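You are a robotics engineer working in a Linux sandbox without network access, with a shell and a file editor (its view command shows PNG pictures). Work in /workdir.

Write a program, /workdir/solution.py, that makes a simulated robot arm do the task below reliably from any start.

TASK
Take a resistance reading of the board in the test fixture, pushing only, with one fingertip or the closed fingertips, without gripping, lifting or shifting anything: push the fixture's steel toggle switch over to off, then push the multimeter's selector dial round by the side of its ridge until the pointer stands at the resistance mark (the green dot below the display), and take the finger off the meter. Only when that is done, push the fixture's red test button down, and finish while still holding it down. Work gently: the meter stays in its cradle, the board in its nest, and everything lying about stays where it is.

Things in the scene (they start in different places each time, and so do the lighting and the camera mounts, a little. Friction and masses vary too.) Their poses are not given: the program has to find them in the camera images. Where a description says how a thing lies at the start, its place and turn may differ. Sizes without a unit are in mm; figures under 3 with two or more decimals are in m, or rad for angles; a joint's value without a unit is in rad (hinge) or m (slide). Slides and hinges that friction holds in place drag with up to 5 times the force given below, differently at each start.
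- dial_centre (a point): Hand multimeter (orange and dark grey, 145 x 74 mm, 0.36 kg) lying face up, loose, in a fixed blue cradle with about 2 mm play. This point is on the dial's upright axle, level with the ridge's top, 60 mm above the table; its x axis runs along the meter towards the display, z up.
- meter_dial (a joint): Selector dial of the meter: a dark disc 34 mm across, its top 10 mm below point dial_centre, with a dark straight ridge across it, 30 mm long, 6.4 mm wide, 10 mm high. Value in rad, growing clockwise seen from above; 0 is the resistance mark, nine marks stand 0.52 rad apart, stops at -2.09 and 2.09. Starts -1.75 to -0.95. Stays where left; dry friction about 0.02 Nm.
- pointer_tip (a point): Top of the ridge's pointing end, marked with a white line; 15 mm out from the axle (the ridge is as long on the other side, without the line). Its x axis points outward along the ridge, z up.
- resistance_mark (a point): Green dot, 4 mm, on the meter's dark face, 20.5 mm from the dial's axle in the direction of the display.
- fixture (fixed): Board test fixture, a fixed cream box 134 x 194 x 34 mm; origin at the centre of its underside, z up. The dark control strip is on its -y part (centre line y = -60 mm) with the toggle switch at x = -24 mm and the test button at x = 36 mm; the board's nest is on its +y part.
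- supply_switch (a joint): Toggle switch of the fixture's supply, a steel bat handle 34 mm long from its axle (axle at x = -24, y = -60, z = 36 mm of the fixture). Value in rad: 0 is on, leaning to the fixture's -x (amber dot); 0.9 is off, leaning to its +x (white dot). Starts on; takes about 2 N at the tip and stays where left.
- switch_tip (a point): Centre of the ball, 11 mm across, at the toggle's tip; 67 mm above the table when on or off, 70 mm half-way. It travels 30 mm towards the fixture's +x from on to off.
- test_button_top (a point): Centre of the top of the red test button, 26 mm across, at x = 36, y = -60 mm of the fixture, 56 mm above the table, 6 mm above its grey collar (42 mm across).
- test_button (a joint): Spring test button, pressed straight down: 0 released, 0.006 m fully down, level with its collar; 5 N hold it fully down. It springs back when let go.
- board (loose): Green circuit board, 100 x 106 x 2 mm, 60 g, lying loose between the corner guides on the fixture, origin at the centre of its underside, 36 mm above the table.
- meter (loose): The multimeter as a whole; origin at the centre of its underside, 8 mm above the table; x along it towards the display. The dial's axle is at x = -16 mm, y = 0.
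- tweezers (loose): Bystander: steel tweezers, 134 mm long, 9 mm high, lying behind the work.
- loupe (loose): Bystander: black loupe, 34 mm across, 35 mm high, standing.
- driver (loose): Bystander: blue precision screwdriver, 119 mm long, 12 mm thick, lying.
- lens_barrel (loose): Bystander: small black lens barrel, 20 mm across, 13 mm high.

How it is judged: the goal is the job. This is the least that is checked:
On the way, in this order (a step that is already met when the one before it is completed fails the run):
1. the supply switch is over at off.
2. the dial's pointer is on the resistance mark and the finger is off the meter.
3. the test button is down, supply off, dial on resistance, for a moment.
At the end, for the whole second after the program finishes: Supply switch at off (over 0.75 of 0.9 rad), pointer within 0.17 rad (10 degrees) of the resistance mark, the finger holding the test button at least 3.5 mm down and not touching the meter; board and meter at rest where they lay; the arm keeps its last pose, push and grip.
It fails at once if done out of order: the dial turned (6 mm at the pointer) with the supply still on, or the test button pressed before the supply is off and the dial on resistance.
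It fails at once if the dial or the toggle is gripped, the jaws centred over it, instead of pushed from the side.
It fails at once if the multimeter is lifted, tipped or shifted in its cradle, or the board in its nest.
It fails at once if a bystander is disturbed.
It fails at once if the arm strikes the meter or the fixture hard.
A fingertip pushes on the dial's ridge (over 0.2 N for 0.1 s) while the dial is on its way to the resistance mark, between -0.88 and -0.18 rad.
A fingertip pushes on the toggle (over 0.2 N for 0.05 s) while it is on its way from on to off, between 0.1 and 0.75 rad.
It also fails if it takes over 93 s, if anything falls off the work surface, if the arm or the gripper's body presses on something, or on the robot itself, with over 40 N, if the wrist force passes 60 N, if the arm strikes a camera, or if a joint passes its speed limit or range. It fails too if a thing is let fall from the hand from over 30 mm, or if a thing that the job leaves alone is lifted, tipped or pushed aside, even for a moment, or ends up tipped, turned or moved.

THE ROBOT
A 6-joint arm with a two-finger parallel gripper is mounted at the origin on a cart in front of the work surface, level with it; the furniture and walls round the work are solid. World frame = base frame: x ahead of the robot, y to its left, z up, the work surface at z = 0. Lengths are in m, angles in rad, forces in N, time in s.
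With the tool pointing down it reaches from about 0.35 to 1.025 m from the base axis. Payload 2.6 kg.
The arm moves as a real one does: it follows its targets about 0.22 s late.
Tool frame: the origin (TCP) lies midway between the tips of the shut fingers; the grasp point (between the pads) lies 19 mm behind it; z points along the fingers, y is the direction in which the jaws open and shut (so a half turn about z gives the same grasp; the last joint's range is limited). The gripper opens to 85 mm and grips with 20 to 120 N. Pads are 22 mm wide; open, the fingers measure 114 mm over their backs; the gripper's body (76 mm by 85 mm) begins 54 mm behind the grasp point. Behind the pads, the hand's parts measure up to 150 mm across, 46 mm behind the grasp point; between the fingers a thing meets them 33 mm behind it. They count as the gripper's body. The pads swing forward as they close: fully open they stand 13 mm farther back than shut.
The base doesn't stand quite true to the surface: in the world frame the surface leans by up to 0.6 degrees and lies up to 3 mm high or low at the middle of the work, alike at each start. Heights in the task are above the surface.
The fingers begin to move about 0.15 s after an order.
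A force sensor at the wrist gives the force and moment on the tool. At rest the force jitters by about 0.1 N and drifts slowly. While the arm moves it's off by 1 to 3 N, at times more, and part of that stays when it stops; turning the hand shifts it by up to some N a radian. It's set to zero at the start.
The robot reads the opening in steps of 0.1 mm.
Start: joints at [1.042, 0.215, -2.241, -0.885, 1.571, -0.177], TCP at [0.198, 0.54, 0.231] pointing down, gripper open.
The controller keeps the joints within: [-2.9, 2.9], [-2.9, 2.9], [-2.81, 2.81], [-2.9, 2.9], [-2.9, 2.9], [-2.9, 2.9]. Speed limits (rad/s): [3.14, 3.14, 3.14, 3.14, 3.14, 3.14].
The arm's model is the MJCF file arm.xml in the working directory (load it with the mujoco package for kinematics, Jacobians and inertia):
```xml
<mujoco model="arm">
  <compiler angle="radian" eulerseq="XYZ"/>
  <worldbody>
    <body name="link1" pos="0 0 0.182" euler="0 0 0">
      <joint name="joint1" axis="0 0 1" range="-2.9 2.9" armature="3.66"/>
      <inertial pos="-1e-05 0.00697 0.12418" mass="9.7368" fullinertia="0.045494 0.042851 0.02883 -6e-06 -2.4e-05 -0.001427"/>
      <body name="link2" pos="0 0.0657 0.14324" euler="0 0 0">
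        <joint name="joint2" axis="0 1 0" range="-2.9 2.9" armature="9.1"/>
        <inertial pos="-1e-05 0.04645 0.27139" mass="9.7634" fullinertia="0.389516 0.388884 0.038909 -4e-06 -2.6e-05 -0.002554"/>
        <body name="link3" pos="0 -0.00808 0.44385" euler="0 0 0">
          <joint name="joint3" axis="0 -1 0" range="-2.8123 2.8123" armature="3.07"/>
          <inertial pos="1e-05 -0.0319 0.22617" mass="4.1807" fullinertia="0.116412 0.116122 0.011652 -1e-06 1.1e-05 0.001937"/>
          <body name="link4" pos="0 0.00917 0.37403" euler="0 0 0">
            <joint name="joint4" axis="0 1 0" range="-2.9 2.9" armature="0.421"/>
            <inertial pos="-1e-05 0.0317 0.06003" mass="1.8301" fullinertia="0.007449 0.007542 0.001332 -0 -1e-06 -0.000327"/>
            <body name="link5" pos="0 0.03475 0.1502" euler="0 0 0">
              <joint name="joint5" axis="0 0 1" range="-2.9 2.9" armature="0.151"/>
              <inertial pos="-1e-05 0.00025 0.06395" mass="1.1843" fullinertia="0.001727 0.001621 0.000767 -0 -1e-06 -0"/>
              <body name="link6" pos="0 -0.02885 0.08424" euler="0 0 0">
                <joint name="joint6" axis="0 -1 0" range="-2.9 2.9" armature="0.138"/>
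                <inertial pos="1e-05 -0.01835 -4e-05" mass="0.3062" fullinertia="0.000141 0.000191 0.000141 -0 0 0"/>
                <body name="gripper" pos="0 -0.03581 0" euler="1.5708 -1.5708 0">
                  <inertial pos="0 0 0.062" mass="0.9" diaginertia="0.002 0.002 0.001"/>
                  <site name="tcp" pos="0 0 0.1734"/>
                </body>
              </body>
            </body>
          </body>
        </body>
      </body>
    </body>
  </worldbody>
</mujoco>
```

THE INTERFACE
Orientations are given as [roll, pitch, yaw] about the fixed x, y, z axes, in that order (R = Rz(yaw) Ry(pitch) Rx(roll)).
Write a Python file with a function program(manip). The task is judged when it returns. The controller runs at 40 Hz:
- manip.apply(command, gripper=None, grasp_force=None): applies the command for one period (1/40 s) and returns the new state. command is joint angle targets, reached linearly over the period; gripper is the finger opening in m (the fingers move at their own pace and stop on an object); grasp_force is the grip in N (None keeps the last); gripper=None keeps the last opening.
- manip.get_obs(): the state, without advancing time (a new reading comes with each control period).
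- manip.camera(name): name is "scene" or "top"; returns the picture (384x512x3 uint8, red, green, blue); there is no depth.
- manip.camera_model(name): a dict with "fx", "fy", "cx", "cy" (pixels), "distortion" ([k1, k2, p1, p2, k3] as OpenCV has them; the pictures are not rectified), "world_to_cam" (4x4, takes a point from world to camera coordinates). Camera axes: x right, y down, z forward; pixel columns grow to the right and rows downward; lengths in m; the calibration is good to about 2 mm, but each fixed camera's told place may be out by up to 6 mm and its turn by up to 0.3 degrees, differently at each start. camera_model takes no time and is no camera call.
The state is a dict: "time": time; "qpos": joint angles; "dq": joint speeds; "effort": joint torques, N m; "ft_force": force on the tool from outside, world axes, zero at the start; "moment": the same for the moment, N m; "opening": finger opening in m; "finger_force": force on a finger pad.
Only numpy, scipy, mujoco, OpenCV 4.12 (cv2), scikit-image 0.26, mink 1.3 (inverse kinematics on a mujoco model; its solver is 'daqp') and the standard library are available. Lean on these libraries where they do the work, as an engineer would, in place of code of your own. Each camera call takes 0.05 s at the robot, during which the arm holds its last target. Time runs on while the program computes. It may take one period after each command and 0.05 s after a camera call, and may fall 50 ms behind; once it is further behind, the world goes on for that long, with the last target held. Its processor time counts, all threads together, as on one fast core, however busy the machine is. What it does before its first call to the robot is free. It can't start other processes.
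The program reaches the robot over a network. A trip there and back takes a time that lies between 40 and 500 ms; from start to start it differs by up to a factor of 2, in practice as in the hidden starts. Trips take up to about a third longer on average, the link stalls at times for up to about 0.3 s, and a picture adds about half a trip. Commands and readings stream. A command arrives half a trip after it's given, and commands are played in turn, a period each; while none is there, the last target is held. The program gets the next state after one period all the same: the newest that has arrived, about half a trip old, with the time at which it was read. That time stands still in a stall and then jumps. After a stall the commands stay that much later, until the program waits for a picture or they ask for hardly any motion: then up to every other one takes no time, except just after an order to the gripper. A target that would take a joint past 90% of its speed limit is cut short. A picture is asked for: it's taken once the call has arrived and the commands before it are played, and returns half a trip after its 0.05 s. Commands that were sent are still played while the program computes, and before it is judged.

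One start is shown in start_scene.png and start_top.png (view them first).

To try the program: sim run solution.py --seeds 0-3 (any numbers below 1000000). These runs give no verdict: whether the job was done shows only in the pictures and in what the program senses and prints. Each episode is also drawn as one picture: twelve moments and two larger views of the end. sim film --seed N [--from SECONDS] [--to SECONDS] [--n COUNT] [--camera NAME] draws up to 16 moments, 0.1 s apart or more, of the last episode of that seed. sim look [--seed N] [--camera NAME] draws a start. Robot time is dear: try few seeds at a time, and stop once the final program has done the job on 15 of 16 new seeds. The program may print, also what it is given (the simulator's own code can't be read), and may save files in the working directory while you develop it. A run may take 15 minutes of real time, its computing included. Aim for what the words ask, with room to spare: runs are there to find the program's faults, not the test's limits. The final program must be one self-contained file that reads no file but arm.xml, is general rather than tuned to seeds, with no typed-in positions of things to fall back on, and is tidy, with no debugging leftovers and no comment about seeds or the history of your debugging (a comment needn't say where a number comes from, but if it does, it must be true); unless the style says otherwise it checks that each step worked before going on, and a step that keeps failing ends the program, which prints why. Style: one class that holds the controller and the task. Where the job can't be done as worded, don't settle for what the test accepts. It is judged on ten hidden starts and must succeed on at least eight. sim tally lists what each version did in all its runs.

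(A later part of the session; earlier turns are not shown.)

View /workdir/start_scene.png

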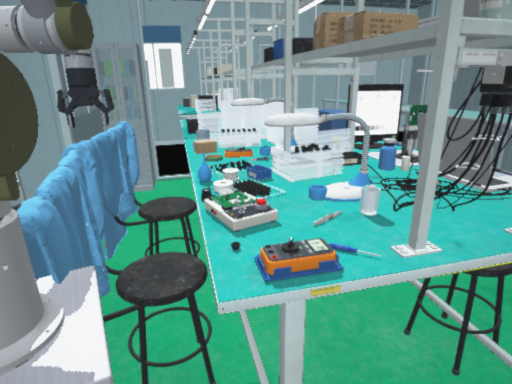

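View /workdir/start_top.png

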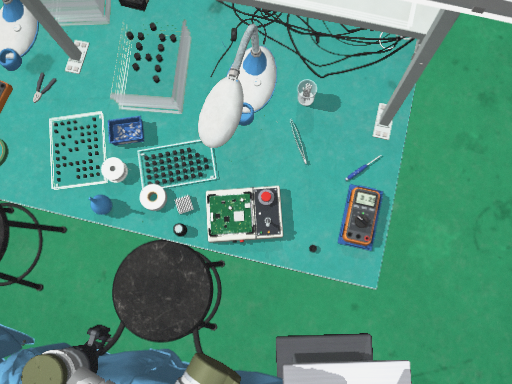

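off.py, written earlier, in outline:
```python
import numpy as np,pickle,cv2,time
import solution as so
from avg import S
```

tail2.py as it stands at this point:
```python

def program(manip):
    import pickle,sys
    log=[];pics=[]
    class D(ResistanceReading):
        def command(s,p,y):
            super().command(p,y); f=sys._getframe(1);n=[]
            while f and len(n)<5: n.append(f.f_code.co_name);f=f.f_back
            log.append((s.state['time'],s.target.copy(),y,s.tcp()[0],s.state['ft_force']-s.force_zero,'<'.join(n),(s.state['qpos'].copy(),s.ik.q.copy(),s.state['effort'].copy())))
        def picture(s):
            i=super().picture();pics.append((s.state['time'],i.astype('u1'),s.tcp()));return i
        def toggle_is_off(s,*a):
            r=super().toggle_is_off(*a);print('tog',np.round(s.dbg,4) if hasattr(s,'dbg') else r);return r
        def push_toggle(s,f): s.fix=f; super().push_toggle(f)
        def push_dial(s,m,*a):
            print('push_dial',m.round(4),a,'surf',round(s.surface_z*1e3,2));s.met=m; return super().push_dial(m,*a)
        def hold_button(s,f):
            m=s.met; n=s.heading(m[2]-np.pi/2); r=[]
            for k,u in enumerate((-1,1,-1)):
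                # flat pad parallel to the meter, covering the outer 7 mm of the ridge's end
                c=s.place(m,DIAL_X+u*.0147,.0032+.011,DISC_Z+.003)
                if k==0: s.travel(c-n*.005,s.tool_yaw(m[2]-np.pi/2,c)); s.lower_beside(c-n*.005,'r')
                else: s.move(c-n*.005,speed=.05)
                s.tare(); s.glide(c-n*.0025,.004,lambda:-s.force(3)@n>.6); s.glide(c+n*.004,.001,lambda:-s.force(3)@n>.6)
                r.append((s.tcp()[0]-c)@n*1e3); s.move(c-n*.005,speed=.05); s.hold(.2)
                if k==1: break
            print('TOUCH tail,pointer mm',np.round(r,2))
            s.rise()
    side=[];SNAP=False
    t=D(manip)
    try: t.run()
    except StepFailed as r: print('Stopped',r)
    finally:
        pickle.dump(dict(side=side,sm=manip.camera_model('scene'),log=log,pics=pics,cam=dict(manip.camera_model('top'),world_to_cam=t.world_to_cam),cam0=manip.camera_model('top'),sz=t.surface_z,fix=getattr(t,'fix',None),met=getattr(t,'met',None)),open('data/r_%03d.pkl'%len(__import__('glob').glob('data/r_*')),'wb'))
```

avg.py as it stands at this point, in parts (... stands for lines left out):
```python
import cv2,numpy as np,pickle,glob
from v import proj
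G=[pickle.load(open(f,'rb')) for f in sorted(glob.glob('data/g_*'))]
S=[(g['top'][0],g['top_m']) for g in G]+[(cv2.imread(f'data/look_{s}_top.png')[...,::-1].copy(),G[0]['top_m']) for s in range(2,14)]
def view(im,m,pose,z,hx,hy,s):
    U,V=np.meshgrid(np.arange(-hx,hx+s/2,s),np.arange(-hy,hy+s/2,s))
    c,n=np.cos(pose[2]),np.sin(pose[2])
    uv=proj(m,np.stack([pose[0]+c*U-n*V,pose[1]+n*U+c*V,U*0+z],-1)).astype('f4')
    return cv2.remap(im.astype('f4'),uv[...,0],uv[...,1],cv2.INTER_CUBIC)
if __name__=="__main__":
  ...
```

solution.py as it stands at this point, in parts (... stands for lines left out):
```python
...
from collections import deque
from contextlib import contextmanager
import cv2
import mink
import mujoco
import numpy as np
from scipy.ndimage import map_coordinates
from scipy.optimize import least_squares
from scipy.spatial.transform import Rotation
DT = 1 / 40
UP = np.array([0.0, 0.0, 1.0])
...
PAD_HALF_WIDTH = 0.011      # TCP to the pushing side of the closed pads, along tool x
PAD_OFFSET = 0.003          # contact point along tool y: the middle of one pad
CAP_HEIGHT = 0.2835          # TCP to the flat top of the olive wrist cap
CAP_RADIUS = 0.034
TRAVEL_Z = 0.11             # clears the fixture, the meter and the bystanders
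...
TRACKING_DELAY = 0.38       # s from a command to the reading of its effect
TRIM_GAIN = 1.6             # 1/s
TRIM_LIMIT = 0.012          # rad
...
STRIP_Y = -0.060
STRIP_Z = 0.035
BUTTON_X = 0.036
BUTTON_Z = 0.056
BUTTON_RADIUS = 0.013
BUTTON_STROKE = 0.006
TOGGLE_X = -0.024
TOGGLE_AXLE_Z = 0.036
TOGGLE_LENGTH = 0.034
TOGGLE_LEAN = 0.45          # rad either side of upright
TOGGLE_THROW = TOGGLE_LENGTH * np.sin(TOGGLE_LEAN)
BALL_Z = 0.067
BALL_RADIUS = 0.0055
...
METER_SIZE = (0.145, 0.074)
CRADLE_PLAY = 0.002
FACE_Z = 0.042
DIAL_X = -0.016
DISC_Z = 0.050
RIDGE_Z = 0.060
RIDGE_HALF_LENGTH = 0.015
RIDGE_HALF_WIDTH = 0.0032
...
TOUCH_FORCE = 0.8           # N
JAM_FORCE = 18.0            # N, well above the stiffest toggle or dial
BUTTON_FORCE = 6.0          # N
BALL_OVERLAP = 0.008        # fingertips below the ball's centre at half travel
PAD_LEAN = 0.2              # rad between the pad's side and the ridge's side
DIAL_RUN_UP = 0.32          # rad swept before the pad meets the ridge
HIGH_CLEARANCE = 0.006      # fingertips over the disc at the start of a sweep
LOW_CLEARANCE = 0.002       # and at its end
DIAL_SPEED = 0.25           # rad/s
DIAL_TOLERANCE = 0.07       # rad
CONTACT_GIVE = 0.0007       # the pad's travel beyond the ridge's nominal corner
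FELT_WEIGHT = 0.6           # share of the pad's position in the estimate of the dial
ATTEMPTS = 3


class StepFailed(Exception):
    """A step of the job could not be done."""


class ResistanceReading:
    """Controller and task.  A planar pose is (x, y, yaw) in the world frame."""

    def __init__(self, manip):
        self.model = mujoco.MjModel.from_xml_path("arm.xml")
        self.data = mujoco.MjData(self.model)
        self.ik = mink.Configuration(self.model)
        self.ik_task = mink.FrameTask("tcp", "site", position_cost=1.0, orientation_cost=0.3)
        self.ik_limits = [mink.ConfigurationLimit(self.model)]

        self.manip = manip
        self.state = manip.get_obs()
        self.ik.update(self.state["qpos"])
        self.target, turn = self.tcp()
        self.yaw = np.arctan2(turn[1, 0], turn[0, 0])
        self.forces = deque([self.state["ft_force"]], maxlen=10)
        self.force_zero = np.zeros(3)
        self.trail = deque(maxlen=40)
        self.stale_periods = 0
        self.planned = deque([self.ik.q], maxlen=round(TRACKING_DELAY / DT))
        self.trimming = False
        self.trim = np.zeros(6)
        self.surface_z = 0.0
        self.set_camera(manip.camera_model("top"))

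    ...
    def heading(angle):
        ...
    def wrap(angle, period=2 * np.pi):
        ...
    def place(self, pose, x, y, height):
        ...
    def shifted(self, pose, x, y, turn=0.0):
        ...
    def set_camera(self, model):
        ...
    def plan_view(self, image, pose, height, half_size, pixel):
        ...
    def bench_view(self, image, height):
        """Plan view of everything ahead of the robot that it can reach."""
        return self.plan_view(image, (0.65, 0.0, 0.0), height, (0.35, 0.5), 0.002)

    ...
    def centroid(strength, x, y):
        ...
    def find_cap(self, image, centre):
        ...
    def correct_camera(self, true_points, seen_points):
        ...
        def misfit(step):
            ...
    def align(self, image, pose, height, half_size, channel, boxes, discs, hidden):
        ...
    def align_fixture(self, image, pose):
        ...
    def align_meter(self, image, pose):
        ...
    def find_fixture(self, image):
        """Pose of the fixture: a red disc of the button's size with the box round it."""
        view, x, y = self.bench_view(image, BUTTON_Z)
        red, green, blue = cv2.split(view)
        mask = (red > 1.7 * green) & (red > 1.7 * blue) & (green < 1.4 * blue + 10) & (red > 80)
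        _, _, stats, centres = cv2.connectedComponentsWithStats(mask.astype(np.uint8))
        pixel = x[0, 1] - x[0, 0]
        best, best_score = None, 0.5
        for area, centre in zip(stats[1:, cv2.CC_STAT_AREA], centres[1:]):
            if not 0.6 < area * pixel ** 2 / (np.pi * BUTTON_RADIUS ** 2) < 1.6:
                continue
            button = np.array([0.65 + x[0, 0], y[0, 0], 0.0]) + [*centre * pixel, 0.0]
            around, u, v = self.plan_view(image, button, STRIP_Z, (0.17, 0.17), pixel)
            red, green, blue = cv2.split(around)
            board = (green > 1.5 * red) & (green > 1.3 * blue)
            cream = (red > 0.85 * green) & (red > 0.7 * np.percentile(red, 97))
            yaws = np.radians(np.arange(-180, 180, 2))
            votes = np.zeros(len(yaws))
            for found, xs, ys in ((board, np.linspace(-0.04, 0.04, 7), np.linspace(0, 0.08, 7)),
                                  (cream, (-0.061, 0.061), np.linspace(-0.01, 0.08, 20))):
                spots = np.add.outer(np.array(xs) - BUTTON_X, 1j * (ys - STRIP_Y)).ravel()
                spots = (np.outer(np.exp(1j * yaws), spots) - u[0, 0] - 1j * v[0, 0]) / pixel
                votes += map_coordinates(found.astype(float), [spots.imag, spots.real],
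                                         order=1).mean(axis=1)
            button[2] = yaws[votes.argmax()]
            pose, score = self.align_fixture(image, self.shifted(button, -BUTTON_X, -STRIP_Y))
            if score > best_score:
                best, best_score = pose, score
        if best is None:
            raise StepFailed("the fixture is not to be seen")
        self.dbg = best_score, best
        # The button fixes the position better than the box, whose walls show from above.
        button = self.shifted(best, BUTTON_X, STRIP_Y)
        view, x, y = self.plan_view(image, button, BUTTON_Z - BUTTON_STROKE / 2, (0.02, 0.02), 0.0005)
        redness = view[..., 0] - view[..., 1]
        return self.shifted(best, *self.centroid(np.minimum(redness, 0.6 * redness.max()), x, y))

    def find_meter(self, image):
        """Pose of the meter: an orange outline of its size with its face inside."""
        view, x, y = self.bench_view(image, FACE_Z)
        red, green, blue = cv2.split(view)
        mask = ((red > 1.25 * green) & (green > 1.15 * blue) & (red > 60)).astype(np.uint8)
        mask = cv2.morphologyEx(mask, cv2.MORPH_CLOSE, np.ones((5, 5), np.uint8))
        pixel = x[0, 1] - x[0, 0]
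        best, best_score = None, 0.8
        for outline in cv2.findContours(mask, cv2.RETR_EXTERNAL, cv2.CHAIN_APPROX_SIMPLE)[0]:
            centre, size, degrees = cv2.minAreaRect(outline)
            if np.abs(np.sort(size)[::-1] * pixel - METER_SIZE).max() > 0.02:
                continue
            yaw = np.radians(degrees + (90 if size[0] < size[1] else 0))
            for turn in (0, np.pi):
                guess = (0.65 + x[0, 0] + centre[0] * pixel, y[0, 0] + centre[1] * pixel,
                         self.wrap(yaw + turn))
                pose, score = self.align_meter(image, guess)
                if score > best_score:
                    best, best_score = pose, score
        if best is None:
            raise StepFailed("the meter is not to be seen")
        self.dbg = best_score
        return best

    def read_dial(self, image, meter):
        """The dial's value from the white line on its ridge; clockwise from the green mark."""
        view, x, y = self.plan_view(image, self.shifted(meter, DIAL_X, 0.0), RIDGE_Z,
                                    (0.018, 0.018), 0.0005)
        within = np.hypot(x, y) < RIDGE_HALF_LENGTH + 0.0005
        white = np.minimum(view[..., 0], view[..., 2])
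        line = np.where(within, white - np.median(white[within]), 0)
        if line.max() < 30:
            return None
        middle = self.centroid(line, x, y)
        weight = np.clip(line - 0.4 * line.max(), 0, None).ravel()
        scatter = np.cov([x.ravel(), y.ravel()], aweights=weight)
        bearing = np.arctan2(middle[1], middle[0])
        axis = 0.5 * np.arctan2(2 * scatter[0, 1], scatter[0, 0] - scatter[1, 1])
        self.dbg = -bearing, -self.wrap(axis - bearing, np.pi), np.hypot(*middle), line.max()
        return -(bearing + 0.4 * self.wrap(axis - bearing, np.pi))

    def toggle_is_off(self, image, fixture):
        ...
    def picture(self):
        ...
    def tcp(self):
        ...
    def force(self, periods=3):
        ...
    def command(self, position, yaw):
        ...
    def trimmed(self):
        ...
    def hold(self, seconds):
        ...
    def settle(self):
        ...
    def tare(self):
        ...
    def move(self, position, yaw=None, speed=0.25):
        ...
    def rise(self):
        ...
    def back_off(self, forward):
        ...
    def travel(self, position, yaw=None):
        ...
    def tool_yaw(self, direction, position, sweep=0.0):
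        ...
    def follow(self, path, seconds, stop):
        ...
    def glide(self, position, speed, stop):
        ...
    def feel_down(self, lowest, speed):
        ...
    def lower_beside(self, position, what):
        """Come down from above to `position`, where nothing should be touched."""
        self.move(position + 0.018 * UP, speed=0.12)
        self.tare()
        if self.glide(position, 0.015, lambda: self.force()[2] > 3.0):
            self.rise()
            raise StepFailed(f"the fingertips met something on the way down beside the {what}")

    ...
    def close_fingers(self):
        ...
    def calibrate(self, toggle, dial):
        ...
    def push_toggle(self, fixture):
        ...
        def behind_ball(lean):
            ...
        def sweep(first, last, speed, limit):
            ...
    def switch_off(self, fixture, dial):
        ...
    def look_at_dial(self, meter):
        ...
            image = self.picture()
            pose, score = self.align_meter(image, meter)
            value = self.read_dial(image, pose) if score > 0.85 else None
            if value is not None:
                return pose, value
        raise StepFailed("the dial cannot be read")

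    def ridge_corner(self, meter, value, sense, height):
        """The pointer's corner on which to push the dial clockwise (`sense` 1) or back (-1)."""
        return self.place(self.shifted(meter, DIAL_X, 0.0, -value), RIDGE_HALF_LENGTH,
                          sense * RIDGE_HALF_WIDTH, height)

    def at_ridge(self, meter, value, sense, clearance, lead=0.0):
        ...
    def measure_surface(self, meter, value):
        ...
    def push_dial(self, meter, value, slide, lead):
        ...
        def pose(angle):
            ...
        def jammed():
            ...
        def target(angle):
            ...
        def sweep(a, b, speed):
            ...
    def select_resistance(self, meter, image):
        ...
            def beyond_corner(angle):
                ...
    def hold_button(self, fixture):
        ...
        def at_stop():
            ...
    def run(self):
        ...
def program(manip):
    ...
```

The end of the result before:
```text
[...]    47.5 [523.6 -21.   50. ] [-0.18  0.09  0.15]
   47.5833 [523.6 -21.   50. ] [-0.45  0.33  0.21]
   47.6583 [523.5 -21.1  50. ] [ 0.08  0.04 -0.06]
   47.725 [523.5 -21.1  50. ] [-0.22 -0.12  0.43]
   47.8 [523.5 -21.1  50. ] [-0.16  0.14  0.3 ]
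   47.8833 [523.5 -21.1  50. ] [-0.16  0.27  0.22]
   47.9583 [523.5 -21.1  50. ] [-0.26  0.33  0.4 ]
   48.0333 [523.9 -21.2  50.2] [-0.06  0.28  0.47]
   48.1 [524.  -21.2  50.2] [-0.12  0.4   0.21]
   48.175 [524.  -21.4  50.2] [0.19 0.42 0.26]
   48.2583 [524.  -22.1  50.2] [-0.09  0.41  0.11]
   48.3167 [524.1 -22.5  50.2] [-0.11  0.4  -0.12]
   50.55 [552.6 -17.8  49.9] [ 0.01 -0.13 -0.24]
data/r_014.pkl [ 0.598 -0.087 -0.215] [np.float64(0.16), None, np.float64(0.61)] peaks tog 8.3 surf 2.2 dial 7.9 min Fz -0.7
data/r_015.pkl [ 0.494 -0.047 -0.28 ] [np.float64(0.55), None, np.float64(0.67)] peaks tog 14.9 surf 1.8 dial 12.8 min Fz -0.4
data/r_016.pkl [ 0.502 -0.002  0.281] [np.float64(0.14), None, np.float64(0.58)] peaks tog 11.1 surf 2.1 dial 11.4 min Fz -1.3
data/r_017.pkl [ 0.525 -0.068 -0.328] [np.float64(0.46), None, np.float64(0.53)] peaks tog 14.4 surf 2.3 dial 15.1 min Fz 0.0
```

```bash
cd /workdir; python - <<'E'
import pickle,numpy as np,glob
np.set_printoptions(suppress=True,linewidth=200)
for f in ('008','016'):
    L=[l for l in pickle.load(open(f'data/r_{f}.pkl','rb'))['log'] if 'sweep<push_dial' in l[5]]
    for i in range(0,len(L)-12,12):
        l=L[i];print('%.2f'%l[0],(l[3]*1e3).round(1),round(l[1][2]*1e3,1),np.mean([x[4] for x in L[i:i+12]],0).round(1),'plan',((l[6][1]-L[0][6][1])*1e3)[:5].round(1),'q',((l[6][0]-L[0][6][1])*1e3)[:5].round(1))
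E
```

```text
32.55 [549.6  36.3  52.7] 52.6 [ 0.1 -0.1  0.1] plan [0. 0. 0. 0. 0.] q [-0.2  0.1 -0.1 -0.4  0. ]
32.85 [549.4  36.3  52.5] 52.4 [0.3 0.  0.2] plan [1.5 0.9 4.  3.  0. ] q [-0.3 -0.  -0.1  0.4  0. ]
33.13 [551.1  36.1  52.8] 52.2 [ 0.2 -0.2  0.1] plan [2.9 1.8 8.  6.2 0. ] q [-0.3 -0.   3.6  3.   0. ]
33.44 [552.9  36.6  53.3] 52.0 [0.4 0.  0.2] plan [ 4.1  2.8 12.3  9.5  0. ] q [1.1 0.  7.9 6.  0. ]
33.75 [554.6  38.7  53.5] 51.8 [0.3 0.1 0.2] plan [ 5.   3.8 16.6 12.8  0. ] q [ 5.3  0.3 12.3  9.1  0. ]
34.05 [554.9  39.4  51.1] 51.6 [ 0.3 -0.1  0.2] plan [ 5.8  4.7 21.  16.2  0. ] q [ 6.5  5.1 16.4 12.6  0. ]
34.35 [556.2  39.4  50.5] 51.5 [-0.7  0.7  0.4] plan [ 6.3  5.7 25.4 19.7  0. ] q [ 6.7  6.6 20.5 16.1  0.3]
34.64 [557.9  39.2  50.7] 51.3 [-1.2  0.6 -0.3] plan [ 6.7  6.8 29.9 23.1  0. ] q [ 6.7  6.9 24.9 19.5  0.3]
34.95 [559.6  39.   50.7] 51.1 [-2.3  1.  -1. ] plan [ 6.8  7.8 34.3 26.5  0. ] q [ 6.7  7.3 29.2 23.3  0.2]
35.24 [561.5  38.9  50.9] 50.9 [-2.3  1.2 -1.7] plan [ 6.7  8.8 38.8 29.9  0. ] q [ 6.8  7.9 33.8 26.4  0.6]
35.54 [563.5  38.7  51.1] 50.7 [-2.   1.1 -1.7] plan [ 6.4  9.9 43.2 33.3  0. ] q [ 6.8  8.6 38.6 29.4  0.5]
35.84 [565.2  38.5  51. ] 50.5 [-1.9  1.5 -1.3] plan [ 6.1 10.9 47.4 36.5  0. ] q [ 6.8  9.5 43.1 32.5  0.6]
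36.15 [566.8  38.2  50.8] 50.3 [-1.4  2.1 -0.4] plan [ 5.8 12.  51.4 39.4  0. ] q [ 6.9 10.6 47.4 35.7 -0.2]
36.45 [568.2  37.9  50.6] 50.1 [-0.7  3.   1.2] plan [ 5.3 13.  55.3 42.3  0. ] q [ 6.9 11.7 51.3 38.7 -0.7]
36.75 [569.7  37.   50.5] 49.9 [1.3 4.5 2.6] plan [ 4.6 14.  59.1 45.   0. ] q [ 5.1 12.7 55.4 41.5  0.4]
37.05 [571.3  36.   50.3] 49.7 [2.4 4.5 3.4] plan [ 3.8 15.  62.7 47.7  0. ] q [ 3.5 13.7 59.3 44.1  0.8]
37.34 [572.2  35.1  49.9] 49.5 [2.1 3.5 3.3] plan [ 2.8 16.  66.2 50.2  0. ] q [ 2.8 14.8 62.6 47.2 -0.7]
37.65 [572.6  34.4  48.9] 49.3 [1.3 2.9 3.1] plan [ 1.6 17.  69.5 52.5  0. ] q [ 2.  16.3 65.3 50.8 -1.8]
37.94 [573.7  33.8  48.7] 49.1 [0.3 2.5 3.1] plan [ 0.2 18.  72.7 54.7  0. ] q [ 1.4 17.3 68.4 53.2 -2.1]
38.25 [575.   33.   48.6] 48.9 [-0.8  2.1  2.3] plan [-1.3 18.9 75.6 56.6  0. ] q [ 0.3 18.2 71.8 55.2 -2.3]
38.55 [576.3  32.4  48.5] 48.8 [-1.1  1.3  0.6] plan [-2.2 19.4 77.  57.6  0. ] q [-1.2 19.1 74.9 57.  -0.6]
34.85 [464.5  -5.6  53.7] 53.4 [0.  0.1 0.1] plan [0. 0. 0. 0. 0.] q [ 0.2  0.1  1.4 -0.2 -0.4]
35.14 [463.9  -5.5  53.5] 53.3 [0.1 0.1 0.2] plan [ 3.1  0.4  0.6  0.2 -0. ] q [ 0.2 -0.   0.3 -0.1 -0.4]
35.42 [463.7  -5.4  53.5] 53.1 [ 0.1 -0.1  0.3] plan [ 6.3  0.8  1.5  0.8 -0. ] q [ 0.3 -0.   0.  -0.1 -0.4]
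35.74 [463.5  -3.   53.2] 53.0 [ 0.3 -0.2  0.1] plan [ 9.5  1.   2.8  1.8 -0. ] q [ 5.3 -0.   0.   0.8 -0.4]
36.05 [463.3  -0.6  53. ] 52.8 [0.5 0.  0.2] plan [12.6  1.1  4.4  3.3 -0. ] q [10.  -0.   0.   1.9  0.4]
36.35 [465.1   0.5  53.3] 52.7 [-0.3 -0.5  0.3] plan [15.7  1.1  6.3  5.2 -0. ] q [13.2 -0.   3.6  3.1  0.4]
36.64 [466.8   1.3  53.3] 52.6 [-1.1 -0.6  1.3] plan [18.8  1.   8.5  7.5 -0. ] q [15.8  0.1  7.2  5.   0.3]
36.94 [467.2   2.4  52.3] 52.4 [-3.4 -1.3  3.9] plan [21.7  0.8 11.  10.1 -0. ] q [18.5  2.3  9.7  6.9 -0.1]
37.19 [467.2   3.2  51.9] 52.3 [-5.4 -2.   6. ] plan [24.6  0.6 13.7 13.2 -0. ] q [20.7  2.5 10.8  9.2 -0.8]
37.54 [467.5   4.4  51.5] 52.2 [-6.  -1.6  6.6] plan [26.   0.4 15.2 14.8 -0. ] q [23.5  2.5 12.4 11.9 -0.9]
37.85 [467.8   5.1  51.3] 52.1 [-6.9 -1.   7.7] plan [28.7  0.1 18.4 18.3 -0. ] q [25.   2.5 13.6 13.6 -0.8]
38.14 [468.8   6.4  51. ] 51.9 [-6.8 -1.3  7.2] plan [31.2 -0.3 21.7 22.  -0. ] q [27.7  2.4 16.3 16.7  0.1]
38.45 [470.1   7.6  50.6] 51.8 [-7.  -1.   7.4] plan [33.8 -0.6 24.8 25.4 -0. ] q [30.7  2.6 20.2 21.   0.4]
38.74 [471.5   9.   50.3] 51.6 [-6.7 -0.2  7.3] plan [36.2 -0.9 28.  28.9 -0. ] q [33.7  2.5 24.1 25.   1.5]
39.05 [472.8  10.2  50.1] 51.5 [-6.4  0.5  7.6] plan [38.5 -1.2 31.5 32.7 -0. ] q [36.7  2.5 28.  29.   1.9]
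39.35 [474.1  11.3  49.8] 51.3 [-6.1  0.9  5.7] plan [40.7 -1.6 35.  36.6 -0. ] q [39.3  2.4 31.6 32.8  2.3]
39.65 [475.3  11.9  50. ] 51.2 [-5.9  0.3  2.8] plan [42.6 -2.  38.7 40.7 -0. ] q [41.2  0.7 34.8 37.6  2.1]
39.95 [476.6  12.3  50.2] 51.1 [-5.9 -0.1  1.1] plan [44.3 -2.3 42.6 44.9 -0. ] q [42.7 -0.9 38.1 42.3  1.8]
40.24 [477.9  12.8  50.4] 50.9 [-6.1  0.1 -0.1] plan [45.8 -2.7 46.5 49.2 -0. ] q [44.2 -2.1 41.4 46.5  2. ]
40.55 [479.5  13.3  50.5] 50.8 [-6.   0.9 -0.7] plan [47.  -3.1 50.5 53.6 -0. ] q [45.9 -2.9 45.4 50.4  2.3]
40.85 [481.3  13.8  50.6] 50.6 [-6.1  0.9 -0.9] plan [48.1 -3.4 54.5 57.9 -0. ] q [47.3 -3.3 49.5 54.   2.5]
41.15 [483.1  14.   50.7] 50.5 [-5.8  1.3 -1.1] plan [48.9 -3.7 58.6 62.3 -0. ] q [48.5 -3.6 53.9 57.6  2.6]
41.45 [484.9  14.2  50.6] 50.3 [-5.6  1.7 -0.9] plan [49.5 -4.  62.7 66.7 -0. ] q [49.4 -3.8 58.3 61.6  2.8]
41.75 [486.6  14.1  50.6] 50.2 [-5.2  2.6 -0.2] plan [49.8 -4.3 66.7 71.   0. ] q [50.1 -4.1 62.7 65.6  2.3]
42.05 [488.2  13.9  50.6] 50.1 [-4.8  3.1  0.3] plan [49.9 -4.5 70.7 75.2  0. ] q [50.6 -4.5 66.9 69.7  2. ]
42.35 [489.8  13.6  50.6] 49.9 [-4.4  3.7  0.8] plan [49.8 -4.7 74.7 79.4  0. ] q [50.7 -4.8 71.1 74.   1.7]
42.64 [491.3  13.3  50.5] 49.8 [-3.6  4.2  1.7] plan [49.5 -4.8 78.5 83.4  0. ] q [50.8 -5.1 75.  78.   1.4]
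42.95 [492.7  13.   50.4] 49.6 [-3.2  4.3  2.6] plan [48.9 -4.9 82.3 87.2  0. ] q [50.8 -5.3 79.  82.1  1. ]
43.24 [494.   12.7  50.2] 49.5 [-2.9  4.2  3.3] plan [48.4 -5.  84.5 89.5  0. ] q [50.8 -5.4 82.6 86.   1. ]
43.55 [495.1  12.5  50. ] 49.5 [-2.6  3.9  3.8] plan [48.1 -5.  85.9 90.9  0. ] q [50.8 -5.5 85.8 89.6  0.9]
```

```bash
cd /workdir; cp solution.py old.py; python - <<'E'
import re
s=open('solution.py').read()
def sub(a,b,new):
    global s
    i=s.index(a);j=s.index(b,i);s=s[:i]+new+s[j:]
s=re.sub(r".*self\.dbg = .*\n","",s);s=re.sub(r".*print\('cal'.*\n","",s)
sub("# Pushing","class StepFailed",'''# Pushing
TOUCH_FORCE = 1.5           # N, clear of the sensor's errors in slow moves
JAM_FORCE = 20.0            # N, well above the stiffest toggle or dial
BUTTON_FORCE = 6.0          # N, a little more than holds the button fully down
BALL_OVERLAP = 0.008        # fingertips below the ball's centre at half travel
PAD_LEAN = 0.2              # rad between the pad's side and the ridge's side
DIAL_RUN_UP = 0.38          # rad swept before the pad meets the ridge
HIGH_CLEARANCE = 0.006      # fingertips over the disc at the start of a sweep
LOW_CLEARANCE = 0.002       # and at its end
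DIAL_SPEED = 0.25           # rad/s
CONTACT_GIVE = 0.00013      # m/N that pad and ridge yield, unseen by the joints
DIAL_AIM = 0.07             # rad; farther off than this, the dial is pushed again
DIAL_TOLERANCE = 0.11       # rad; farther off than this after the last push is a failure
ATTEMPTS = 3


''')
s=s.replace('''        """Plan view of everything ahead of the robot that it can reach."""
        return self.plan_view(image, (0.65, 0.0, 0.0), height, (0.35, 0.5), 0.002)''','''        """Plan view of the robot's reach ahead, with the world x and y of its pixels."""
        ahead = 0.65
        view, x, y = self.plan_view(image, (ahead, 0.0, 0.0), height, (0.35, 0.5), 0.002)
        return view, x + ahead, y''').replace("0.65 + x[0, 0]","x[0, 0]")
s=s.replace("None, 0.5\n","None, 0.65\n")
s=s.replace('''        view, x, y = self.plan_view(image, button, BUTTON_Z - BUTTON_STROKE / 2, (0.02, 0.02), 0.0005)''','''        view, x, y = self.plan_view(image, button, BUTTON_Z - BUTTON_STROKE / 2,
                                    (0.02, 0.02), 0.0005)''')
s=s.replace('''"""The dial's value from the white line on its ridge; clockwise from the green mark."""''','''"""The dial's value from the bearing and the slant of its white line (None if unseen)."""''')
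sub("    def ridge_corner","    def run(",'''    def ridge_frame(self, meter, value, sense):
        """Frame on the axle with x along the half of the ridge that is pushed: the pointer to
        turn clockwise (`sense` 1), the tail to turn back (-1).  Near the mark both pushes go
        the same way, so the meter stays against the same side of its cradle."""
        return self.shifted(meter, DIAL_X, 0.0, -value + (0.0 if sense > 0 else np.pi))

    def ridge_corner(self, meter, value, sense, height):
        return self.place(self.ridge_frame(meter, value, sense), RIDGE_HALF_LENGTH,
                          sense * RIDGE_HALF_WIDTH, height)

    def at_ridge(self, meter, value, sense, clearance, lead=0.0):
        """TCP position and push direction that put one pad against the ridge's corner, or
        `lead` beyond it.  The pad leans away from the ridge, to push at the full radius."""
        outward = self.ridge_frame(meter, value, sense)[2] - sense * PAD_LEAN
        direction = outward - sense * np.pi / 2
        return (self.ridge_corner(meter, value, sense, DISC_Z + clearance)
                - PAD_OFFSET * self.heading(outward)
                + (lead - PAD_HALF_WIDTH) * self.heading(direction)), direction

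    def measure_surface(self, meter, value):
        """Touch the dial's disc beside the ridge to learn how high the surface lies here."""
        first = value - DIAL_RUN_UP
        above, direction = self.at_ridge(meter, first, 1, HIGH_CLEARANCE)
        self.travel(above, self.tool_yaw(direction, above, first))
        self.lower_beside(above, "ridge")
        touch = self.feel_down(above[2] - 0.013, 0.002)
        self.command(self.target + 0.002 * UP, self.yaw)
        self.move(self.target + 0.010 * UP)
        if touch is None:
            raise StepFailed("the dial's disc is not where it was seen")
        self.surface_z = touch - DISC_Z

    def push_dial(self, meter, value, slide, lead):
        """Sweep the pointer from `value` to the green mark.

        The meter is expected to `slide` (x, y) in its cradle, and the pad goes `lead` beyond
        the ridge's corner.  The pad only ever sinks, so that its friction holds the meter
        down.  Returns where the pad's side ended, its direction and the force along it.
        """
        sense = -np.sign(value)
        first, nearly_there = value - sense * DIAL_RUN_UP, -sense * 0.08

        def planned(angle):
            clearance = LOW_CLEARANCE + angle / first * (HIGH_CLEARANCE - LOW_CLEARANCE)
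            seated = min(abs(angle - first) / min(abs(first), 0.85), 1.0)
            return self.at_ridge(self.shifted(meter, *np.multiply(seated, slide)), angle, sense,
                                 clearance, min(lead, seated * lead))

        start, direction = planned(first)
        end, forward = planned(0.0)[0], self.heading(direction + first)
        start_yaw = self.tool_yaw(direction, start, first)

        def target(angle):
            position = planned(angle)[0]
            position[2] = max(min(position[2], self.target[2], self.tcp()[0][2]), end[2])
            return position, start_yaw + first - angle

        def jammed():
            return np.linalg.norm(self.force()[:2]) > JAM_FORCE

        def sweep(a, b, speed):
            return self.follow(lambda u: target(a + u * (b - a)), abs(b - a) / speed, jammed)

        if np.linalg.norm(start - self.target) < 0.015:
            self.hold(0.3)
            self.move(start, start_yaw, speed=0.02)
        else:
            self.travel(start, start_yaw)
            self.lower_beside(start, "ridge")
        self.tare()
        with self.trimmed():
            stuck = sweep(first, nearly_there, DIAL_SPEED) or sweep(nearly_there, 0.0, 0.1)
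            if not stuck:
                self.follow(lambda u: target(0.0), 1.5,
                            lambda: jammed() or (end - self.tcp()[0]) @ forward < 0.0004)
        force = -self.force(10) @ forward
        reached = self.back_off(self.heading(direction + self.yaw - start_yaw))
        if stuck:
            raise StepFailed("the dial is jammed")
        return reached + PAD_HALF_WIDTH * forward, forward, force

    def push_and_check_dial(self, meter, value, slide, lead):
        """One push and a look.  Returns the meter's pose, the dial's value and the lead that
        the pad proved to need."""
        sense = -np.sign(value)
        pad, forward, force = self.push_dial(meter, value, slide, lead)
        meter, seen = self.look_at_dial(meter)

        def beyond_corner(angle):
            return (pad - self.ridge_corner(meter, angle, sense, RIDGE_Z)) @ forward

        # The white line is only a pixel wide, so where the pad stopped tells as much as the
        # picture does, unless the pad had lost the ridge.
        felt = seen + sense * (beyond_corner(seen) - CONTACT_GIVE * force) / RIDGE_HALF_LENGTH
        on_ridge = force > TOUCH_FORCE / 2 and abs(felt - seen) < 0.25
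        value = (seen + felt) / 2 if on_ridge else seen
        print(f"pointer {value:+.3f} rad from the mark (seen {seen:+.3f}, felt {felt:+.3f}), "
              f"pushed with {force:.1f} N")
        return meter, value, np.clip(beyond_corner(value), -0.002, 0.003)

    def select_resistance(self, meter, image):
        value = self.read_dial(image, meter)
        if value is None or not -2.1 < value < -0.6:
            raise StepFailed("the dial's pointer is not to be seen in its starting range")
        self.measure_surface(meter, value)
        meter = self.align_meter(image, meter)[0]
        # The dial drags more than the cradle grips, so the first push takes up the play.
        slide, lead = (CRADLE_PLAY / 2, -CRADLE_PLAY), 0.001
        for _ in range(ATTEMPTS):
            meter, value, lead = self.push_and_check_dial(meter, value, slide, lead)
            if abs(value) < DIAL_AIM:
                break
            slide = (0.0, 0.0)
        if abs(value) > DIAL_TOLERANCE:
            raise StepFailed("the pointer does not come to rest on the resistance mark")

    def hold_button(self, fixture):
        """Press the test button to its stop, slowing down before it, and keep it there."""
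        top = self.place(fixture, BUTTON_X, STRIP_Y, BUTTON_Z)
        self.travel(top, self.tool_yaw(fixture[2], top))
        self.move(top + 0.006 * UP, speed=0.1)
        touch = self.feel_down(top[2] - 0.007, 0.003)
        if touch is None:
            raise StepFailed("the test button is not where it was seen")
        top[2] = touch
        for depth, speed in ((0.004, 0.004), (BUTTON_STROKE + 0.003, 0.001)):
            if self.glide(top - depth * UP, speed, lambda: self.force()[2] > BUTTON_FORCE):
                break
        self.hold(1.0)
        depth, force = touch - self.tcp()[0][2], self.force(10)[2]
        report = f"{depth * 1000:.1f} mm beyond the first touch, with {force:.1f} N"
        if depth < 0.0035 or force < 0.7 * BUTTON_FORCE:
            raise StepFailed(f"the test button is not properly down: {report}")
        print(f"holding the test button {report}")

''')
s=s.replace("self.glide(position, 0.015,","self.glide(position, 0.013,")
open('solution.py','w').write(s)
# dev wrapper: touch check + deliberately wrong first push
t=open('tail2.py').read().replace("@n>.6","@n>.85")
t=t.replace("            print('push_dial',m.round(4),a,'surf',round(s.surface_z*1e3,2));s.met=m; return super().push_dial(m,*a)",
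"""            v,sl,ld=a
            if not hasattr(s,'met'): ld+=.003 if m[2]<-.4 else -.003
            print('push_dial',v,ld,'surf',round(s.surface_z*1e3,2));s.met=m; return super().push_dial(m,v,sl,ld)
        def look_at_dial(s,m):
            r=super().look_at_dial(m); print('shift',((r[0]-m)*1e3).round(1)); s.met=r[0]; return r""")
open('tail3.py','w').write(t)
E
python -m pyflakes solution.py 2>&1 | head; awk 'length>100' solution.py
for s in $(seq 20 49); do p=$(sim look --seed $s --camera top | awk '{print $2}'); mv $p data/look_${s}_top.png; done
python - <<'E'
from off import *
from avg import G
for s in range(20,50):
    im=cv2.imread(f'data/look_{s}_top.png')[...,::-1].astype('f4');t=mk(G[0]['top_m'])
    try:
        f=t.find_fixture(im);m=t.find_meter(im);print(s,f.round(3),'%.2f'%t.align_fixture(im,f)[1],m.round(3),'%.2f'%t.align_meter(im,m)[1],'%.2f'%t.read_dial(im,m),t.toggle_is_off(im,f))
    except Exception as e: print(s,'FAIL',e)
E
cat solution.py tail3.py > dev.py; sim run dev.py --seeds 2 > o.txt; cat o.txt; grep -q TOUCH o.txt && sim run dev.py --seeds 3
```

```text
20 [ 0.524  0.265 -0.39 ] 0.89 [ 0.49   0.013 -0.175] 0.95 -1.20 False
21 [ 0.517  0.26  -0.134] 0.86 [ 0.531  0.037 -0.521] 0.97 -0.94 False
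22 [0.563 0.198 0.119] 0.86 [ 0.478 -0.007  0.442] 0.97 -1.68 False
23 [ 0.509  0.178 -0.411] 0.88 [ 0.545 -0.016  0.039] 0.96 -1.11 False
24 [0.592 0.226 0.036] 0.93 [ 0.637 -0.098 -0.297] 0.96 -1.33 False
25 [ 0.575  0.164 -0.617] 0.91 [ 0.543 -0.033 -0.108] 0.95 -1.65 False
26 [ 0.566  0.223 -0.111] 0.89 [0.481 0.017 0.16 ] 0.97 -1.27 False
27 [ 0.521  0.159 -0.465] 0.86 [ 0.568 -0.044 -0.167] 0.97 -1.48 False
28 [0.539 0.2   0.275] 0.95 [ 0.586 -0.025 -0.455] 0.97 -1.34 False
29 [0.556 0.219 0.227] 0.90 [ 0.461 -0.023 -0.351] 0.97 -1.75 False
30 [ 0.562  0.2   -0.26 ] 0.89 [ 0.488 -0.023  0.058] 0.97 -1.35 False
31 [ 0.538  0.245 -0.044] 0.89 [0.567 0.025 0.449] 0.97 -0.94 False
32 [0.545 0.185 0.083] 0.92 [ 0.563 -0.049 -0.187] 0.97 -1.04 False
33 [ 0.522  0.134 -0.073] 0.92 [ 0.575 -0.086 -0.13 ] 0.97 -1.54 False
34 [0.598 0.249 0.021] 0.93 [ 0.508  0.045 -0.068] 0.96 -1.41 False
35 [0.581 0.246 0.039] 0.92 [ 0.57   0.01  -0.009] 0.96 -1.14 False
36 [0.516 0.208 0.026] 0.93 [ 0.491 -0.048 -0.342] 0.97 -1.51 False
37 [ 0.602  0.174 -0.661] 0.91 [ 0.581 -0.055 -0.339] 0.97 -1.59 False
38 [0.539 0.227 0.092] 0.94 [0.524 0.022 0.458] 0.96 -1.39 False
39 [ 0.538  0.194 -0.402] 0.91 [ 0.594 -0.078 -0.348] 0.97 -1.10 False
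40 [0.565 0.21  0.183] 0.94 [ 0.556 -0.031 -0.465] 0.97 -1.29 False
41 [0.509 0.181 0.088] 0.92 [ 0.532 -0.013  0.422] 0.97 -1.43 False
42 [ 0.541  0.149 -0.455] 0.93 [ 0.475 -0.039 -0.237] 0.96 -1.56 False
43 [ 0.571  0.245 -0.108] 0.92 [ 0.541 -0.028  0.067] 0.97 -1.50 False
44 [ 0.525  0.153 -0.389] 0.94 [ 0.641 -0.052 -0.089] 0.96 -1.23 False
45 [0.56  0.243 0.33 ] 0.92 [ 0.541  0.    -0.038] 0.96 -1.44 False
46 [0.59  0.232 0.013] 0.93 [ 0.527 -0.02  -0.275] 0.98 -1.41 False
47 [0.542 0.206 0.121] 0.93 [ 0.51  -0.05  -0.464] 0.96 -1.48 False
48 [ 0.532  0.142 -0.45 ] 0.87 [ 0.522 -0.05  -0.336] 0.96 -1.09 False
49 [ 0.573  0.215 -0.239] 0.91 [ 0.567 -0.032  0.164] 0.97 -1.28 False
seed 2: ran (73.28 s, 0.05 s of it while the program computed)
  peaks (forces smoothed over 0.04 s; joint_speed as a share of its limit): {'wrist_N': 18.23, 'joint_speed': 0.39}
  printed:
    tog True
    supply switch is off
    push_dial -1.567770365409726 0.004 surf -2.26
    shift [ 0.7 -2.6  2.3]
    pointer +0.210 rad from the mark (seen +0.266, felt +0.154), pushed with 13.5 N
    push_dial 0.20974156221940657 0.0009277184471932233 surf -2.26
    shift [ 0.  -0.  -0.2]
    pointer -0.003 rad from the mark (seen -0.016, felt +0.010), pushed with 10.5 N
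    TOUCH tail,pointer mm [ 0.41 -0.45]
seed 2 drawn, picture: /workdir/pics/film_26_2.png
1 run
seed 3: ran (70.88 s, 0.05 s of it while the program computed)
  peaks (forces smoothed over 0.04 s; joint_speed as a share of its limit): {'wrist_N': 9.8, 'joint_speed': 0.36}
  printed:
    tog True
    supply switch is off
    push_dial -1.2048608304140558 -0.002 surf -3.38
    shift [ 1.9 -2.2  2.4]
    pointer -0.199 rad from the mark (seen -0.221, felt -0.178), pushed with 1.4 N
    push_dial -0.1994506851864274 0.0005658500647078228 surf -3.38
    shift [ 0.  -0.   0.5]
    pointer +0.026 rad from the mark (seen +0.027, felt +0.024), pushed with 1.5 N
    TOUCH tail,pointer mm [-0.18  0.11]
seed 3 drawn, picture: /workdir/pics/film_27_3.png
1 run
```

```bash
cd /workdir; sim run solution.py --seeds 34; sim run solution.py --seeds 44;  sim run solution.py --seeds 24; sim run solution.py --seeds 37; sim tally | tail -2
```

```text
seed 34: ran (55.83 s)
  peaks (forces smoothed over 0.04 s; joint_speed as a share of its limit): {'wrist_N': 10.79, 'joint_speed': 0.37}
  printed:
    supply switch is off
    pointer -0.002 rad from the mark (seen -0.023, felt +0.019), pushed with 8.0 N
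    holding the test button 5.7 mm beyond the first touch, with 9.3 N
seed 34 drawn, picture: /workdir/pics/film_28_34.png
1 run
seed 44: ran (77.3 s)
  peaks (forces smoothed over 0.04 s; joint_speed as a share of its limit): {'wrist_N': 16.65, 'joint_speed': 0.35}
  printed:
    supply switch is off
    pointer +0.115 rad from the mark (seen +0.161, felt +0.069), pushed with 6.3 N
    pointer +0.157 rad from the mark (seen +0.157, felt +0.023), pushed with -0.2 N
    pointer -0.100 rad from the mark (seen -0.091, felt -0.109), pushed with 5.5 N
    holding the test button 5.6 mm beyond the first touch, with 9.8 N
seed 44 drawn, picture: /workdir/pics/film_29_44.png
1 run
seed 24: ran (67.65 s)
  peaks (forces smoothed over 0.04 s; joint_speed as a share of its limit): {'wrist_N': 16.82, 'joint_speed': 0.38}
  printed:
    supply switch is off
    pointer +0.074 rad from the mark (seen +0.089, felt +0.060), pushed with 5.4 N
    pointer +0.034 rad from the mark (seen +0.036, felt +0.032), pushed with 5.4 N
    holding the test button 6.1 mm beyond the first touch, with 9.4 N
seed 24 drawn, picture: /workdir/pics/film_30_24.png
1 run
seed 37: ran (68.08 s)
  peaks (forces smoothed over 0.04 s; joint_speed as a share of its limit): {'wrist_N': 10.99, 'joint_speed': 0.38}
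  printed:
    supply switch is off
    pointer +0.085 rad from the mark (seen +0.072, felt +0.097), pushed with 2.9 N
    pointer +0.018 rad from the mark (seen +0.049, felt -0.014), pushed with 3.3 N
    holding the test button 6.1 mm beyond the first touch, with 9.1 N
seed 37 drawn, picture: /workdir/pics/film_31_37.png
1 run
version 12, dev.py: 2 runs, on seeds 2-3; peak wrist force 18 N, highest fall 0 mm, largest shift of a thing to be left alone 3 mm
version 13, solution.py as it stands: 4 runs, on seeds 24,34,37,44; peak wrist force 17 N, highest fall 0 mm, largest shift of a thing to be left alone 3 mm
```

View /workdir/pics/film_29_44.png

View /workdir/pics/film_28_34.png

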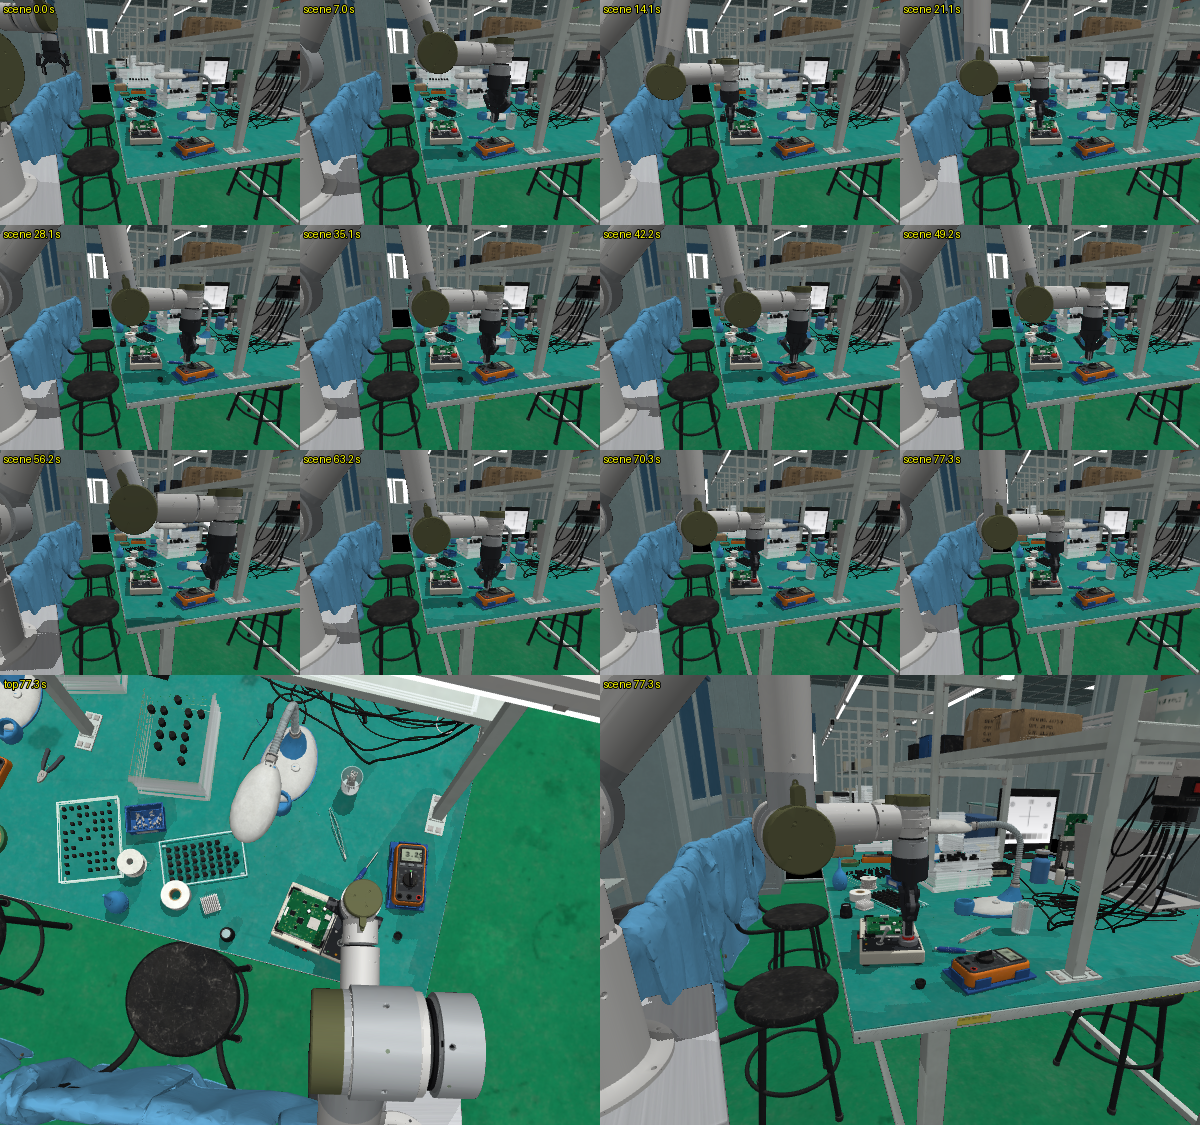

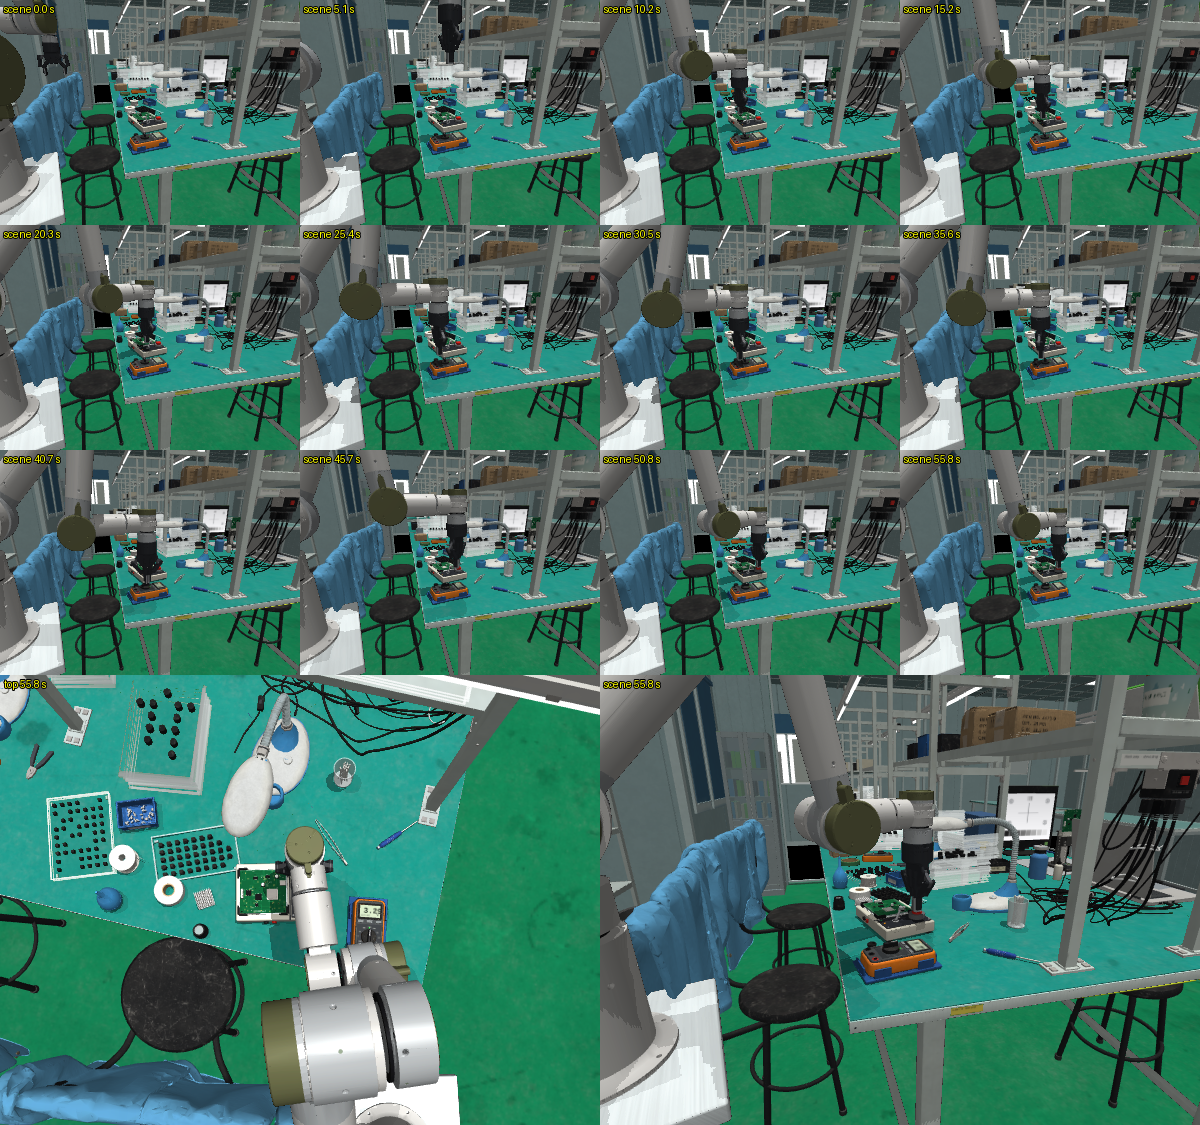

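```bash
cd /workdir; python - <<'E'
s=open('solution.py').read()
def rep(a,b):
    global s
    assert a in s,a; s=s.replace(a,b)
rep('''        self.surface_z = 0.0
''','''        self.surface_z = 0.0
        self.dial_drag = 0.0
''')
rep('''the pad goes `lead` beyond
        the ridge's corner.  The pad only ever sinks, so that its friction holds the meter
        down.  Returns''','''the pad goes `lead` beyond
        the ridge's corner, plus what the contact gives.  The pad only ever sinks, so that its
        friction holds the meter down.
        Returns''')
rep('''        def target(angle):
            position = planned(angle)[0]
''','''        def target(angle, give):
            position = planned(angle)[0] + give * forward
''')
a=s.index("        def sweep(a, b, speed)");b=s.index("        if np.linalg.norm(start - self.target)")
s=s[:a]+s[b:]
a=s.index("            stuck = sweep(first");b=s.index("        force = -self.force(10) @ forward\n        reached")
s=s[:a]+'''            stuck = self.follow(lambda u: target(first + u * (nearly_there - first), 0.0),
                                abs(nearly_there - first) / DIAL_SPEED, jammed)
            self.dial_drag = max(self.dial_drag, -self.force(10) @ forward)
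            give = CONTACT_GIVE * self.dial_drag
            stuck = stuck or self.follow(lambda u: target((1 - u) * nearly_there, u * give),
                                         1.3, jammed)
            if not stuck:
                self.follow(lambda u: target(0.0, give), 1.5,
                            lambda: jammed() or (end - self.tcp()[0]) @ forward + give < 0.0004)
'''+s[b:]
a=s.index("        def beyond_corner");b=s.index("    def select_resistance")
s=s[:a]+'''        # The white line is only a pixel wide, so where the pad stopped tells at least as much
        # as the picture does.  A pad that met nothing shows that the dial is at least that far on.
        beyond = (pad - self.ridge_corner(meter, seen, sense, RIDGE_Z)) @ forward
        felt = seen + sense * (beyond - CONTACT_GIVE * force) / RIDGE_HALF_LENGTH
        if abs(felt - seen) > 0.25:
            value, lead = seen, 0.0
        elif force > TOUCH_FORCE / 2:
            value = seen + 0.6 * (felt - seen)
            lead = sense * (felt - value) * RIDGE_HALF_LENGTH
        else:
            value, lead = sense * max(sense * seen, sense * felt), 0.0
        print(f"pointer {value:+.3f} rad from the mark (seen {seen:+.3f}, felt {felt:+.3f}), "
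              f"pushed with {force:.1f} N")
        return meter, value, lead

'''+s[b:]
rep("-CRADLE_PLAY), 0.001","-CRADLE_PLAY), 0.0")
rep("look_at_dial(meter)\n\n        # The white","look_at_dial(meter)\n        # The white")
open('solution.py','w').write(s)
E
awk 'length>100' solution.py
python - <<'E'
t=open('/workdir/tail2.py').read().replace("@n>.6","@n>.85")
t=t.replace("        def hold_button","        def look_at_dial(s,m):\n            r=super().look_at_dial(m); print('shift',((r[0]-m)*1e3).round(1)); s.met=r[0]; return r\n        def hold_button")
open('/workdir/tail2.py','w').write(t)
E
cat solution.py tail2.py > dev.py; sim run dev.py --seeds 44 > o.txt; cat o.txt; grep -q TOUCH o.txt && sim run dev.py --seeds 35
```

```text
seed 44: ran (64.11 s)
  peaks (forces smoothed over 0.04 s; joint_speed as a share of its limit): {'wrist_N': 16.65, 'joint_speed': 0.35}
  printed:
    tog True
    supply switch is off
    push_dial [ 0.6252 -0.0585 -0.1024] (np.float64(-1.2123388307311513), (0.001, -0.002), 0.0) surf -3.61
    shift [-0.2 -2.   2.4]
    pointer +0.051 rad from the mark (seen +0.076, felt +0.034), pushed with 5.6 N
    TOUCH tail,pointer mm [0.26 0.78]
seed 44 drawn, picture: /workdir/pics/film_32_44.png
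1 run
seed 35: ran (62.14 s)
  peaks (forces smoothed over 0.04 s; joint_speed as a share of its limit): {'wrist_N': 17.89, 'joint_speed': 0.28}
  printed:
    tog True
    supply switch is off
    push_dial [ 0.5609 -0.009  -0.0044] (np.float64(-1.149714508579705), (0.001, -0.002), 0.0) surf -3.17
    shift [ 0.7 -1.8 -0.5]
    pointer +0.042 rad from the mark (seen +0.059, felt +0.031), pushed with 6.6 N
    TOUCH tail,pointer mm [0.36 0.66]
seed 35 drawn, picture: /workdir/pics/film_33_35.png
1 run
```

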